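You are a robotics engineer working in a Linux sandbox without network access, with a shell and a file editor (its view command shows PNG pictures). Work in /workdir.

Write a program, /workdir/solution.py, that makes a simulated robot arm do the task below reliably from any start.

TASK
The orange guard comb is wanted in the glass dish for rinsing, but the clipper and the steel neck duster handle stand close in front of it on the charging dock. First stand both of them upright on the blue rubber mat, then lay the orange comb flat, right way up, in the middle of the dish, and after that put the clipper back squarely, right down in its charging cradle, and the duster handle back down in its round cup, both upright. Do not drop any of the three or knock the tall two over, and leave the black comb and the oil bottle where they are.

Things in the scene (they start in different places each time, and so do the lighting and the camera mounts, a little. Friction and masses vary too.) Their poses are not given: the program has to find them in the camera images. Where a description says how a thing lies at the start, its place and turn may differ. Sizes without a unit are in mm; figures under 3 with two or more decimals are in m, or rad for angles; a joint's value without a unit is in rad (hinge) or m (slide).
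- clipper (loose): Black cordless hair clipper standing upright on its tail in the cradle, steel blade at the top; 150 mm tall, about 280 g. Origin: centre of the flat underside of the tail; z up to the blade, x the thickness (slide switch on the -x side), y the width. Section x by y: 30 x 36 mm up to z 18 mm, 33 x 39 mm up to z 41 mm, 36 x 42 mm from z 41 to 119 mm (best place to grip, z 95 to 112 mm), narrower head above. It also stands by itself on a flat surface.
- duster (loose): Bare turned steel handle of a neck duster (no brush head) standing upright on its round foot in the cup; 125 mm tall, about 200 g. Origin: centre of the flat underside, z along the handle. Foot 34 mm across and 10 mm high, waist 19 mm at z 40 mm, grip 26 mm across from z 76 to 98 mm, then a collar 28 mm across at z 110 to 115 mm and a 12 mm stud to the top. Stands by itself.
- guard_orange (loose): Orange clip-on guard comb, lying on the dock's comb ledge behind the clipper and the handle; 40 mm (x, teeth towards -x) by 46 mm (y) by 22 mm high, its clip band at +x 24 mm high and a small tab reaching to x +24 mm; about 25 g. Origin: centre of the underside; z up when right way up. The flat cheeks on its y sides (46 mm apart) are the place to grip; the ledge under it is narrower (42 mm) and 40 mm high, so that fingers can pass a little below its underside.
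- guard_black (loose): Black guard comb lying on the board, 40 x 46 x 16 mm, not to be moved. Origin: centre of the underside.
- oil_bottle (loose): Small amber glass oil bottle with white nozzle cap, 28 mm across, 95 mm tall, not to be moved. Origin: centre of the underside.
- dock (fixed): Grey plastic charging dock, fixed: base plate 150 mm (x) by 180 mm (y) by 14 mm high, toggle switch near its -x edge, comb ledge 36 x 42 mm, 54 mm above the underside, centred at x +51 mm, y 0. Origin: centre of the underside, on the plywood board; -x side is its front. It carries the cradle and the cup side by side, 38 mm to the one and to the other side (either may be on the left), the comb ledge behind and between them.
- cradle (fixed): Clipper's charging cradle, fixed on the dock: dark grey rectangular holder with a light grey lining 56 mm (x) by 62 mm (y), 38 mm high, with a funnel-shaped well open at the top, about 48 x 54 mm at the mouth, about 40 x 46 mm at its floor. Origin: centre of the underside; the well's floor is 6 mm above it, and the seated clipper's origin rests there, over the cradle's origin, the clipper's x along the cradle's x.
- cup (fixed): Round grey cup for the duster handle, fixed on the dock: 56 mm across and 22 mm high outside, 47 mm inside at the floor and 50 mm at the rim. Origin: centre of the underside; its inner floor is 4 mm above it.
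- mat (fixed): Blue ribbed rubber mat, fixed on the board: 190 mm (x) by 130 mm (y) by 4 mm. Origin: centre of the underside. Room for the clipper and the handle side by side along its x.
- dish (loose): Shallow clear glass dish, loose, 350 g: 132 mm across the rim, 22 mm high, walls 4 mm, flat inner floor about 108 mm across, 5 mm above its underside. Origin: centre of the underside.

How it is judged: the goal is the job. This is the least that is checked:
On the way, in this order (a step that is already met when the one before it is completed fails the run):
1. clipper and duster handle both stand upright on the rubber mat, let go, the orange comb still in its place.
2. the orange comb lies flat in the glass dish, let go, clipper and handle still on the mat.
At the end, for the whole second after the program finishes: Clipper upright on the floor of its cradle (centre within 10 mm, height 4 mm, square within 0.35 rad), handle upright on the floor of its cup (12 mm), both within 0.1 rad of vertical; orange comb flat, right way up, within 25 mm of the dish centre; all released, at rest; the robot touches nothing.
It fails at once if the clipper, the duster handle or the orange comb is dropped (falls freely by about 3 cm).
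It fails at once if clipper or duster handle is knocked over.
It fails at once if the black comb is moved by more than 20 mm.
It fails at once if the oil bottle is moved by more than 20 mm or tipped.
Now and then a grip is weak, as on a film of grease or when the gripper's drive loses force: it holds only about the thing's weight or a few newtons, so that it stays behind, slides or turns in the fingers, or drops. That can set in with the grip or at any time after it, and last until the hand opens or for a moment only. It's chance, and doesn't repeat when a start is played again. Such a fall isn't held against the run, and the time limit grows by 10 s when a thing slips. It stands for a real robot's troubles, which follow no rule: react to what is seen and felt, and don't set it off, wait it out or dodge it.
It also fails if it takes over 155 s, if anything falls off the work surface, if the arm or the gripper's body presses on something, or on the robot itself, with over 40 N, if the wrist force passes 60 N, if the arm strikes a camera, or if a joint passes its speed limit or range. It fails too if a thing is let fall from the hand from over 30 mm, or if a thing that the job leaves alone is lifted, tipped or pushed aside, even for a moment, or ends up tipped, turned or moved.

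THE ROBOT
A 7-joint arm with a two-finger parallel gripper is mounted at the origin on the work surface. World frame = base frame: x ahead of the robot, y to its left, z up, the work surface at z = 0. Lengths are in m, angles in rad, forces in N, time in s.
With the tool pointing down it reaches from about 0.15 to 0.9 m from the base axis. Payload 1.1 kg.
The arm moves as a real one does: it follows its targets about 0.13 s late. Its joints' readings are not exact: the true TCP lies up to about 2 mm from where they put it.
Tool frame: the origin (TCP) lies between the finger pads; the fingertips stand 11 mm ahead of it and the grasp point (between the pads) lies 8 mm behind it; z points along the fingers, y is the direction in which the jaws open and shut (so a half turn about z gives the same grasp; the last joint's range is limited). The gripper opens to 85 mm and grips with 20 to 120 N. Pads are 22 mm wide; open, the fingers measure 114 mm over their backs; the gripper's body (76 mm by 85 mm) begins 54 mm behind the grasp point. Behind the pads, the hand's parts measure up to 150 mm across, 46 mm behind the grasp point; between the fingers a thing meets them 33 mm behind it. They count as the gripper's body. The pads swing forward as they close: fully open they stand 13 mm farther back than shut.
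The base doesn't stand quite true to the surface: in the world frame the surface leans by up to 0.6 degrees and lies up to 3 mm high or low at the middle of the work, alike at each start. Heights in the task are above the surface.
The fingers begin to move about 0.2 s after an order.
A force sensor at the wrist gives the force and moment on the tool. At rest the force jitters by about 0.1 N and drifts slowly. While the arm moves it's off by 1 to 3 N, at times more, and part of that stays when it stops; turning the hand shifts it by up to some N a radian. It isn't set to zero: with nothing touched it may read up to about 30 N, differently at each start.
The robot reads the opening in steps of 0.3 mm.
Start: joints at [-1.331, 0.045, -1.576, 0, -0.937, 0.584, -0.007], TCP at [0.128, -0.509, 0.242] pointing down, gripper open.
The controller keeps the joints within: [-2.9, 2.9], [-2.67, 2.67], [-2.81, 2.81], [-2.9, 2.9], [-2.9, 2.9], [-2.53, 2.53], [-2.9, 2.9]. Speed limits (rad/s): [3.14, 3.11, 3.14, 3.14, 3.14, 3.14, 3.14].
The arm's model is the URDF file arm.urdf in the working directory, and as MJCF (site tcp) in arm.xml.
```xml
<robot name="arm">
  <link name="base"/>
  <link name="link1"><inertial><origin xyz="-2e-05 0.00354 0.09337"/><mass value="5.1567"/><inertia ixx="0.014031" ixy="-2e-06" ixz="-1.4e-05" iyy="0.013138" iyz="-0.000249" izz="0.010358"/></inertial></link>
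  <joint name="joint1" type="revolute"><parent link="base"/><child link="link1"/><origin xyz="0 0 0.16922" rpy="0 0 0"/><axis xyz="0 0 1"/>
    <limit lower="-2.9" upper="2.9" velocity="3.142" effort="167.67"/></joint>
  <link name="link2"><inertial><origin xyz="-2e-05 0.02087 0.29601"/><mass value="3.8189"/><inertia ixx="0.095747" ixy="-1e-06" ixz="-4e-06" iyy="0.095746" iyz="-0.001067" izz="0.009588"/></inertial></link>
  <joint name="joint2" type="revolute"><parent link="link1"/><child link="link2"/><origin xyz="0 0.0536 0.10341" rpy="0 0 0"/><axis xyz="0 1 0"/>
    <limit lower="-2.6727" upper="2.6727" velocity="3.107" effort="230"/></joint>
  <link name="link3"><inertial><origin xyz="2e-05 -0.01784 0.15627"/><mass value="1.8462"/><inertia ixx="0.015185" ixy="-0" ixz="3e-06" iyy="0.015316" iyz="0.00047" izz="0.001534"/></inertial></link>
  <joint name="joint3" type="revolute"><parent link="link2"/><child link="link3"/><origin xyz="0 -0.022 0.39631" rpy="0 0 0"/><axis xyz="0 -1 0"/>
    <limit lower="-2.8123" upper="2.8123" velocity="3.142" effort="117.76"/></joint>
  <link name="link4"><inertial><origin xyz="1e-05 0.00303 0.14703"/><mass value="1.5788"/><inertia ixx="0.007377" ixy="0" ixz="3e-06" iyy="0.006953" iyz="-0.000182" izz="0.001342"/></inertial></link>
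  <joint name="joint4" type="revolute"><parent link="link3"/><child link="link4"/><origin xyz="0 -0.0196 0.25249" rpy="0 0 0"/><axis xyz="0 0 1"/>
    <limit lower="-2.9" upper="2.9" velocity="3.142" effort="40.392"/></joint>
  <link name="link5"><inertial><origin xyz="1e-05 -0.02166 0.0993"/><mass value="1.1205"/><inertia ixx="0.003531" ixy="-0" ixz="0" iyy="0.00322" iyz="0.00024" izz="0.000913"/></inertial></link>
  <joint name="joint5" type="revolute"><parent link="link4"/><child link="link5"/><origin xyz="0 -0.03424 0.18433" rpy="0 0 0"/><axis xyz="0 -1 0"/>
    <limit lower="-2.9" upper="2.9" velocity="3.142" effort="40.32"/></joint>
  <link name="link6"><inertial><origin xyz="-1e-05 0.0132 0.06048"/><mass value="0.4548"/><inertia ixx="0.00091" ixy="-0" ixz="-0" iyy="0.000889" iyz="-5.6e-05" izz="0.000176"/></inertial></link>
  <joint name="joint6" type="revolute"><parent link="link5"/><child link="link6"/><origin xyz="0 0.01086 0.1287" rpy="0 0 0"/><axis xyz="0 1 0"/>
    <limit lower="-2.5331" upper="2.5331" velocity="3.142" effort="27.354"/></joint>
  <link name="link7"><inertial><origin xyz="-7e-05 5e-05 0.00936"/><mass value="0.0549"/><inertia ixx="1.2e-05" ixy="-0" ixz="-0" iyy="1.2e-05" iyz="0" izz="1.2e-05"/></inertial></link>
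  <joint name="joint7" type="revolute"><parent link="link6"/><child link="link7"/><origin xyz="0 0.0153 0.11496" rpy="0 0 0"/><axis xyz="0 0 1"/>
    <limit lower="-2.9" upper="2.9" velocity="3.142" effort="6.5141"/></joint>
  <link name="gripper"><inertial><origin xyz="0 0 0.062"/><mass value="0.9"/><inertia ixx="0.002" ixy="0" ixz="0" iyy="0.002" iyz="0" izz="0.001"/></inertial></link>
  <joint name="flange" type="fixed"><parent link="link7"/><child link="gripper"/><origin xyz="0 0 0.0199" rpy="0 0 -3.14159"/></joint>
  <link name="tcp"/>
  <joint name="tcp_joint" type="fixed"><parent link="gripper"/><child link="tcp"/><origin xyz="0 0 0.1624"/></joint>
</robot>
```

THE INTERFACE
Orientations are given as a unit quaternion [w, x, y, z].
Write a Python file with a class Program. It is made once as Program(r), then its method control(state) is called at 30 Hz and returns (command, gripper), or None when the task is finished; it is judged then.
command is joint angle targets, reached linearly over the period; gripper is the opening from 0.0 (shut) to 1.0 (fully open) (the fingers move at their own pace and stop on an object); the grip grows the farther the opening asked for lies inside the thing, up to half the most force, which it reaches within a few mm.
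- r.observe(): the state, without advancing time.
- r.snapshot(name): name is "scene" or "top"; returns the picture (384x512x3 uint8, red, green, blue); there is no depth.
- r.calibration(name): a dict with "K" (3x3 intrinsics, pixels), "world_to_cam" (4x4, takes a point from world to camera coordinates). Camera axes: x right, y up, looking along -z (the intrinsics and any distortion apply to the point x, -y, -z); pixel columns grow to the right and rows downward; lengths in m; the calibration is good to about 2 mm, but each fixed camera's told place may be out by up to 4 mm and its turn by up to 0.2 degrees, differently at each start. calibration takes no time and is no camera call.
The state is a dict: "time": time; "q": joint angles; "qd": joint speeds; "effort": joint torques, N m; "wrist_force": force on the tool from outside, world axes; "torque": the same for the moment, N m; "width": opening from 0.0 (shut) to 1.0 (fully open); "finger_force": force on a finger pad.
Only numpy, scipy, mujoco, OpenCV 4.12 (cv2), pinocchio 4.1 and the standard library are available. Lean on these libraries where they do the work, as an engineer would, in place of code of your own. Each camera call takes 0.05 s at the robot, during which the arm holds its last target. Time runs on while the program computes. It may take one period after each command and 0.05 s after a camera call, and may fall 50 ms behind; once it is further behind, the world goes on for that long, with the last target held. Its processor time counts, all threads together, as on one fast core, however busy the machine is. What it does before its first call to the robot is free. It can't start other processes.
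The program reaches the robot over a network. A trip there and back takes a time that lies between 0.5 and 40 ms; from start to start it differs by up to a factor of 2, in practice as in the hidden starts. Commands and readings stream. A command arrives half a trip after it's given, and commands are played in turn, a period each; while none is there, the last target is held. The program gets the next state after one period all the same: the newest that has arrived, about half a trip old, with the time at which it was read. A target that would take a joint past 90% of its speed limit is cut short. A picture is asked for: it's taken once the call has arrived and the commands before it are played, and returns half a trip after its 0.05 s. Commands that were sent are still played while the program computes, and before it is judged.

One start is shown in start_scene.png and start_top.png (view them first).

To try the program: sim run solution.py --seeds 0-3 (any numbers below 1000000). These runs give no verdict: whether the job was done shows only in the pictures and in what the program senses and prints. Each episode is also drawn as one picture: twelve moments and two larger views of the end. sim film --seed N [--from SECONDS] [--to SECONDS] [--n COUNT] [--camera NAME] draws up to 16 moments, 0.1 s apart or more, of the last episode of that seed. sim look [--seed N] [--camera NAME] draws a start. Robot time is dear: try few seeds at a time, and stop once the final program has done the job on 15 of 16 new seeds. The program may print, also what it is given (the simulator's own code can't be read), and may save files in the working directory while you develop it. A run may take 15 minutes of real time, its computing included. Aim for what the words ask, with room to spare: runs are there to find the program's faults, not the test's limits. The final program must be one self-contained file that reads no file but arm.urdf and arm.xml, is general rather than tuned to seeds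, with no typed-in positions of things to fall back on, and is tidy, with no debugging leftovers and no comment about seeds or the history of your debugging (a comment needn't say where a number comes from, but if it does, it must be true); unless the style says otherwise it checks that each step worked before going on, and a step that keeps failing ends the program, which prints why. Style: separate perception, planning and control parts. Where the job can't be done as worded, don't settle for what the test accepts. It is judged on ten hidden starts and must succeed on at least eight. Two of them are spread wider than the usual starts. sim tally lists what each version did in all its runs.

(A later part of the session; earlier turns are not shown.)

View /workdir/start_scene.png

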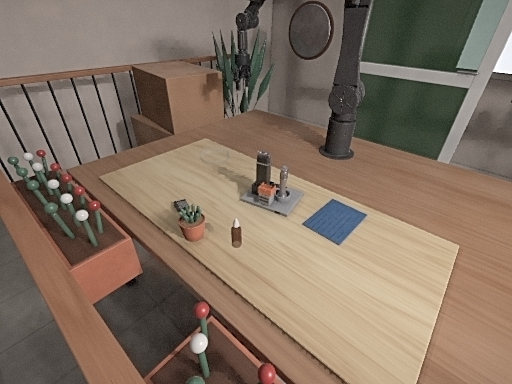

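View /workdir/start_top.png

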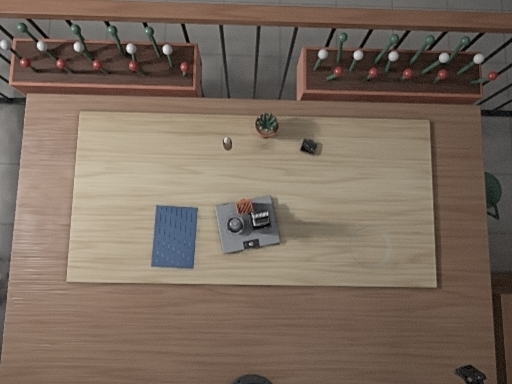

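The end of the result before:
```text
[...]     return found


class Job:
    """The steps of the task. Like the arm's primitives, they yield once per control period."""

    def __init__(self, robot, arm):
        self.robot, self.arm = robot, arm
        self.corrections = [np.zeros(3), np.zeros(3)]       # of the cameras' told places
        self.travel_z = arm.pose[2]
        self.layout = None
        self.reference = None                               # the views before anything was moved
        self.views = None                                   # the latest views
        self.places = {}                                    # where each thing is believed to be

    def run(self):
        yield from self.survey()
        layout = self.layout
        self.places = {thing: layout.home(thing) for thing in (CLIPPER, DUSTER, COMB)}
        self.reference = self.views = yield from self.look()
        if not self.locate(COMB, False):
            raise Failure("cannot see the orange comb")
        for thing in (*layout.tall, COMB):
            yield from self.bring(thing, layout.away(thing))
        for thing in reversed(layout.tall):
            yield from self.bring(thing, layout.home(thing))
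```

```bash
cd /workdir; sim run solution.py --seeds 200-207 | tee /tmp/f1 | grep -v drawn
```

```text
seed 200: ran (91.59 s, 0.3 s of it while the program computed)
  peaks (forces smoothed over 0.04 s; joint_speed as a share of its limit): {'wrist_N': 25.57, 'joint_speed': 0.49}
  printed:
    66 s: the grip on the duster handle is weak.
    90 s: done; the comb is in the dish, the clipper and the duster handle are back on the dock.
seed 201: ran (89.1 s, 0.5 s of it while the program computed)
  peaks (forces smoothed over 0.04 s; joint_speed as a share of its limit): {'wrist_N': 24.04, 'joint_speed': 0.5}
  printed:
    88 s: done; the comb is in the dish, the clipper and the duster handle are back on the dock.
seed 202: ran (108.56 s, 0.27 s of it while the program computed)
  peaks (forces smoothed over 0.04 s; joint_speed as a share of its limit): {'wrist_N': 23.55, 'joint_speed': 0.57}
  printed:
    41 s: the duster handle slipped.
    48 s: the grip on the duster handle is weak.
    96 s: the grip on the clipper is weak.
    107 s: done; the comb is in the dish, the clipper and the duster handle are back on the dock.
seed 203: ran (87.98 s, 0.36 s of it while the program computed)
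  peaks (forces smoothed over 0.04 s; joint_speed as a share of its limit): {'wrist_N': 26.75, 'joint_speed': 0.4}
  printed:
    86 s: done; the comb is in the dish, the clipper and the duster handle are back on the dock.
seed 204: ran (95.44 s, 0.18 s of it while the program computed)
  peaks (forces smoothed over 0.04 s; joint_speed as a share of its limit): {'wrist_N': 28.15, 'joint_speed': 0.42}
  printed:
    94 s: done; the comb is in the dish, the clipper and the duster handle are back on the dock.
seed 205: ran (98.14 s, 0.28 s of it while the program computed)
  peaks (forces smoothed over 0.04 s; joint_speed as a share of its limit): {'wrist_N': 17.74, 'joint_speed': 0.43}
  printed:
    97 s: done; the comb is in the dish, the clipper and the duster handle are back on the dock.
seed 206: ran (92.13 s, 0.23 s of it while the program computed)
  peaks (forces smoothed over 0.04 s; joint_speed as a share of its limit): {'wrist_N': 24.68, 'joint_speed': 0.36}
  printed:
    91 s: done; the comb is in the dish, the clipper and the duster handle are back on the dock.
seed 207: ran (97.47 s, 0.25 s of it while the program computed)
  peaks (forces smoothed over 0.04 s; joint_speed as a share of its limit): {'wrist_N': 15.76, 'joint_speed': 0.4}
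  printed:
    96 s: done; the comb is in the dish, the clipper and the duster handle are back on the dock.
8 run
```

```bash
cd /workdir; sim run solution.py --seeds 208-215 | tee /tmp/f2 | grep -v drawn; python - <<'E'
import re,cv2,numpy as np
F=re.findall(r'picture: (\S+)',open('/tmp/f1').read()+open('/tmp/f2').read());print(len(F))
for k in(0,1):
    T=[]
    for f in F[k*8:k*8+8]:
        im=cv2.imread(f);a=np.hstack([im[790:1030,70:530],im[790:1030,700:1140]]);cv2.putText(a,f[-7:-4],(5,20),0,.7,(0,0,255),2);T.append(a)
    cv2.imwrite(f'pics/end{k}.png',np.vstack([np.hstack(T[i:i+2]) for i in range(0,8,2)]))
E
```

View /workdir/pics/end0.png

View /workdir/pics/end1.png

```text
seed 208: ran (92.32 s, 0.28 s of it while the program computed)
  peaks (forces smoothed over 0.04 s; joint_speed as a share of its limit): {'wrist_N': 20.75, 'joint_speed': 0.47}
  printed:
    91 s: done; the comb is in the dish, the clipper and the duster handle are back on the dock.
seed 209: ran (96.37 s, 0.29 s of it while the program computed)
  peaks (forces smoothed over 0.04 s; joint_speed as a share of its limit): {'wrist_N': 15.46, 'joint_speed': 0.47}
  printed:
    39 s: the grip on the clipper is weak.
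    95 s: done; the comb is in the dish, the clipper and the duster handle are back on the dock.
seed 210: ran (105.02 s, 0.35 s of it while the program computed)
  peaks (forces smoothed over 0.04 s; joint_speed as a share of its limit): {'wrist_N': 23.02, 'joint_speed': 0.57}
  printed:
    37 s: the grip on the duster handle is weak.
    73 s: the duster handle slipped.
    103 s: done; the comb is in the dish, the clipper and the duster handle are back on the dock.
seed 211: ran (94.22 s, 0.24 s of it while the program computed)
  peaks (forces smoothed over 0.04 s; joint_speed as a share of its limit): {'wrist_N': 22.83, 'joint_speed': 0.36}
  printed:
    93 s: done; the comb is in the dish, the clipper and the duster handle are back on the dock.
seed 212: ran (90.15 s, 0.12 s of it while the program computed)
  peaks (forces smoothed over 0.04 s; joint_speed as a share of its limit): {'wrist_N': 15.71, 'joint_speed': 0.53}
  printed:
    89 s: done; the comb is in the dish, the clipper and the duster handle are back on the dock.
seed 213: ran (100.09 s, 0.23 s of it while the program computed)
  peaks (forces smoothed over 0.04 s; joint_speed as a share of its limit): {'wrist_N': 28.12, 'joint_speed': 0.37}
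  printed:
    87 s: the grip on the duster handle is weak.
    99 s: done; the comb is in the dish, the clipper and the duster handle are back on the dock.
seed 214: ran (91.19 s, 0.28 s of it while the program computed)
  peaks (forces smoothed over 0.04 s; joint_speed as a share of its limit): {'wrist_N': 14.81, 'joint_speed': 0.4}
  printed:
    90 s: done; the comb is in the dish, the clipper and the duster handle are back on the dock.
seed 215: ran (97.13 s, 0.33 s of it while the program computed)
  peaks (forces smoothed over 0.04 s; joint_speed as a share of its limit): {'wrist_N': 17.23, 'joint_speed': 0.36}
  printed:
    96 s: done; the comb is in the dish, the clipper and the duster handle are back on the dock.
8 run
16
```

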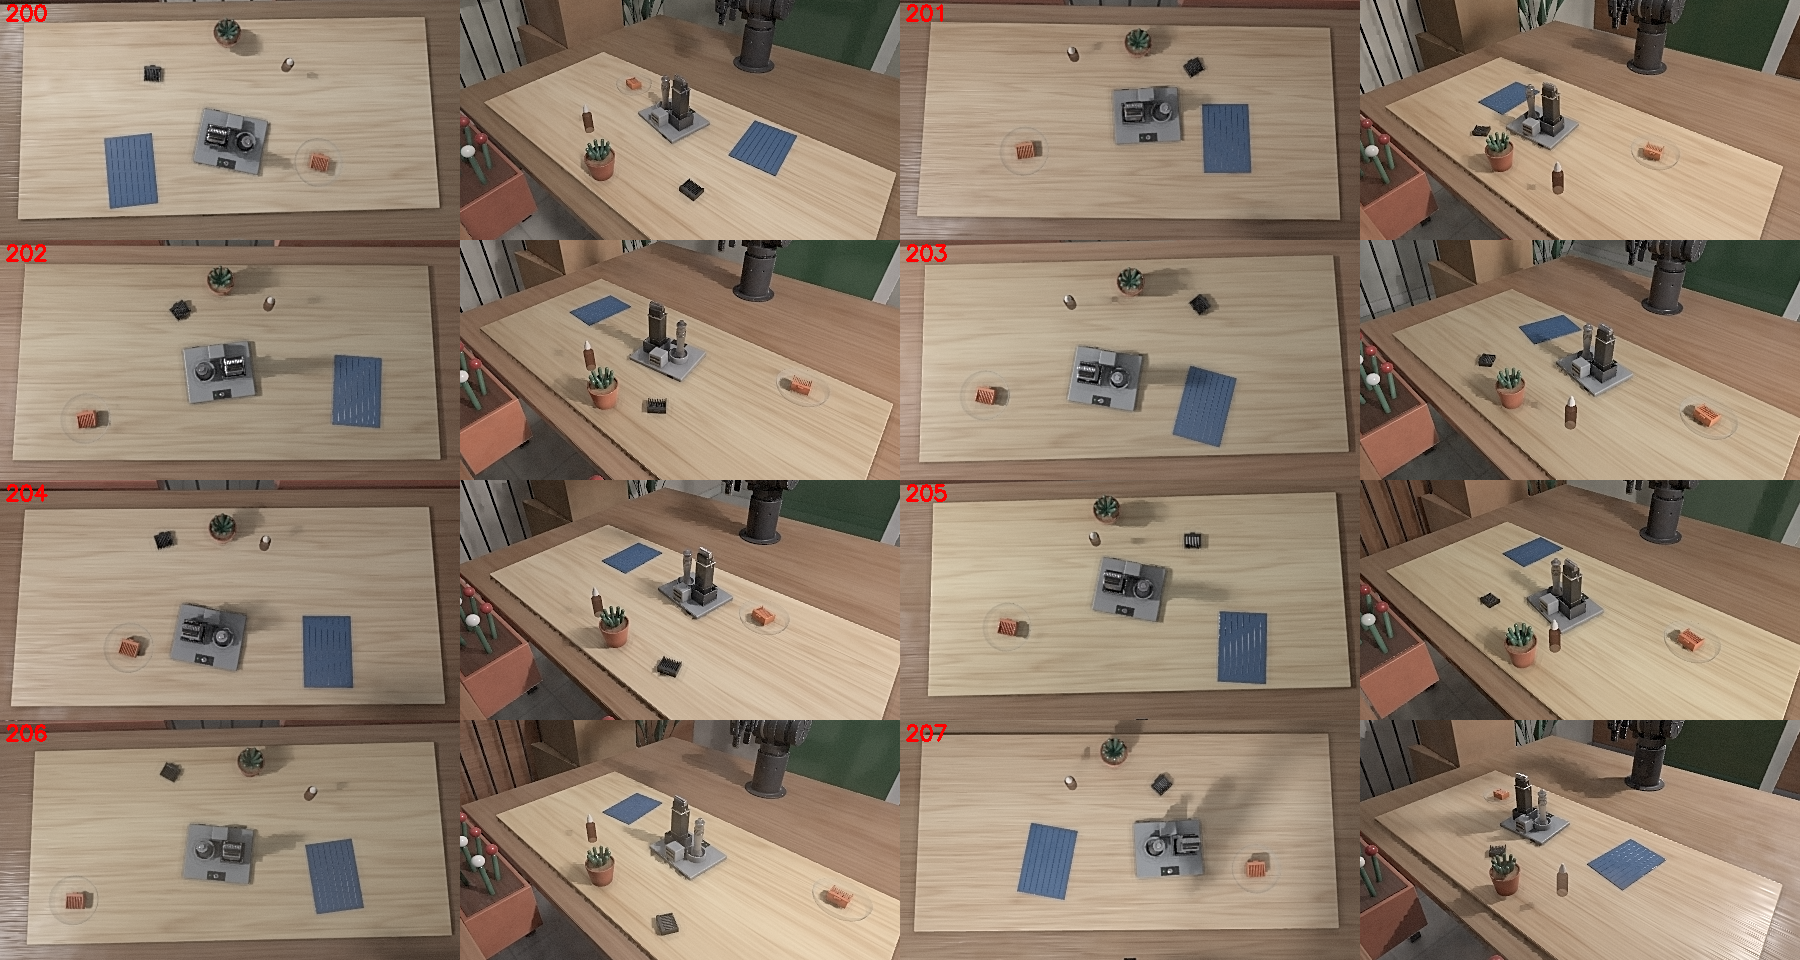

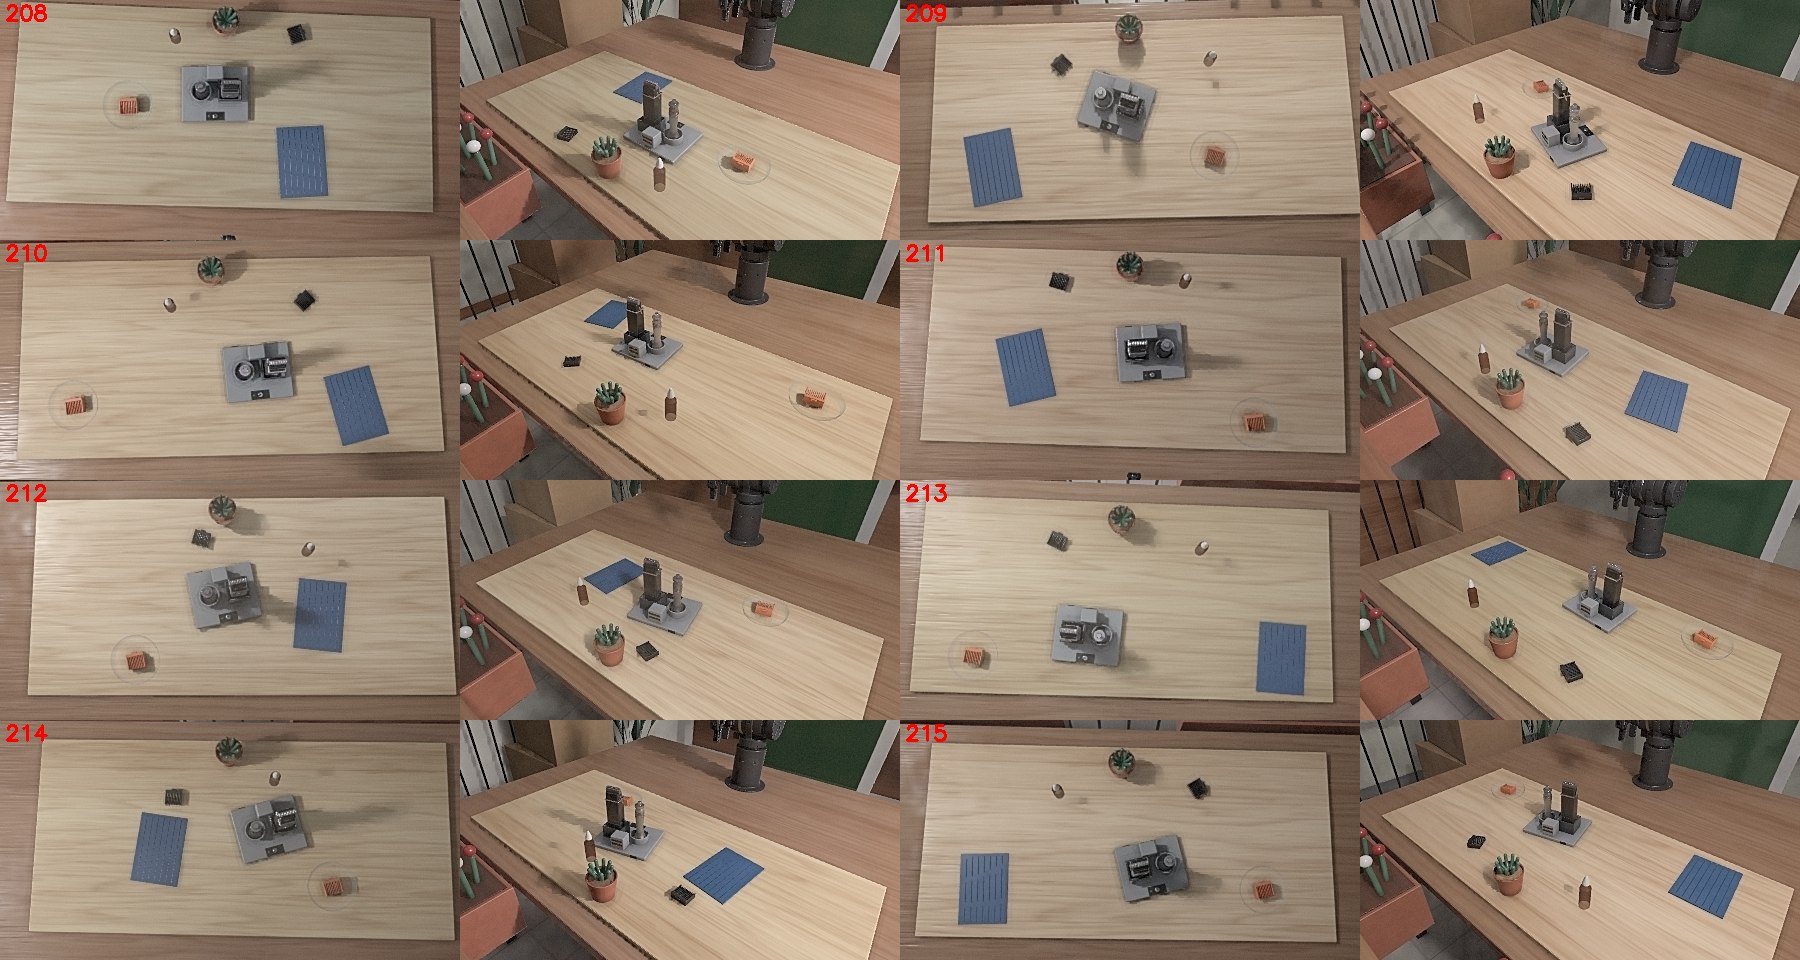

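```bash
cd /workdir; sim tally solution.py; grep -nE "seed|/workdir|pickle" solution.py; wc -l solution.py
```

```text
versions 1-1: 2 runs
version 2, dev/capture.py: 18 runs, on seeds 2-19; peak wrist force 0 N, highest fall 0 mm, largest shift of a thing to be left alone 0 mm
version 3, dev/exp1.py: 1 runs, on seeds 0; peak wrist force 14 N, highest fall 0 mm, largest shift of a thing to be left alone 0 mm
version 4, dev/logged.py: 12 runs, on seeds 1-12; peak wrist force 28 N, highest fall 0 mm, largest shift of a thing to be left alone 0 mm
version 5, dev/logged.py: 4 runs, on seeds 5-7,11; peak wrist force 50 N, highest fall 0 mm, largest shift of a thing to be left alone 0 mm
version 6, dev/i2.py: 1 runs, on seeds 11; peak wrist force 28 N, highest fall 39 mm, largest shift of a thing to be left alone 0 mm
version 7, dev/i1.py: 1 runs, on seeds 6; peak wrist force 14 N, highest fall 5 mm, largest shift of a thing to be left alone 0 mm
version 8, dev/i3.py: 1 runs, on seeds 2; peak wrist force 15 N, highest fall 29 mm, largest shift of a thing to be left alone 0 mm
version 9, dev/i3.py: 1 runs, on seeds 8; peak wrist force 14 N, highest fall 46 mm, largest shift of a thing to be left alone 0 mm
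version 10, dev/i1.py: 1 runs, on seeds 6; peak wrist force 14 N, highest fall 0 mm, largest shift of a thing to be left alone 0 mm
version 11, dev/i2.py: 1 runs, on seeds 3; peak wrist force 28 N, highest fall 34 mm, largest shift of a thing to be left alone 0 mm
version 12, dev/logged.py: 8 runs, on seeds 100-107; peak wrist force 24 N, highest fall 0 mm, largest shift of a thing to be left alone 0 mm
version 13, solution.py as it stands: 16 runs, on seeds 200-215; peak wrist force 28 N, highest fall 0 mm, largest shift of a thing to be left alone 0 mm
1070 solution.py
```

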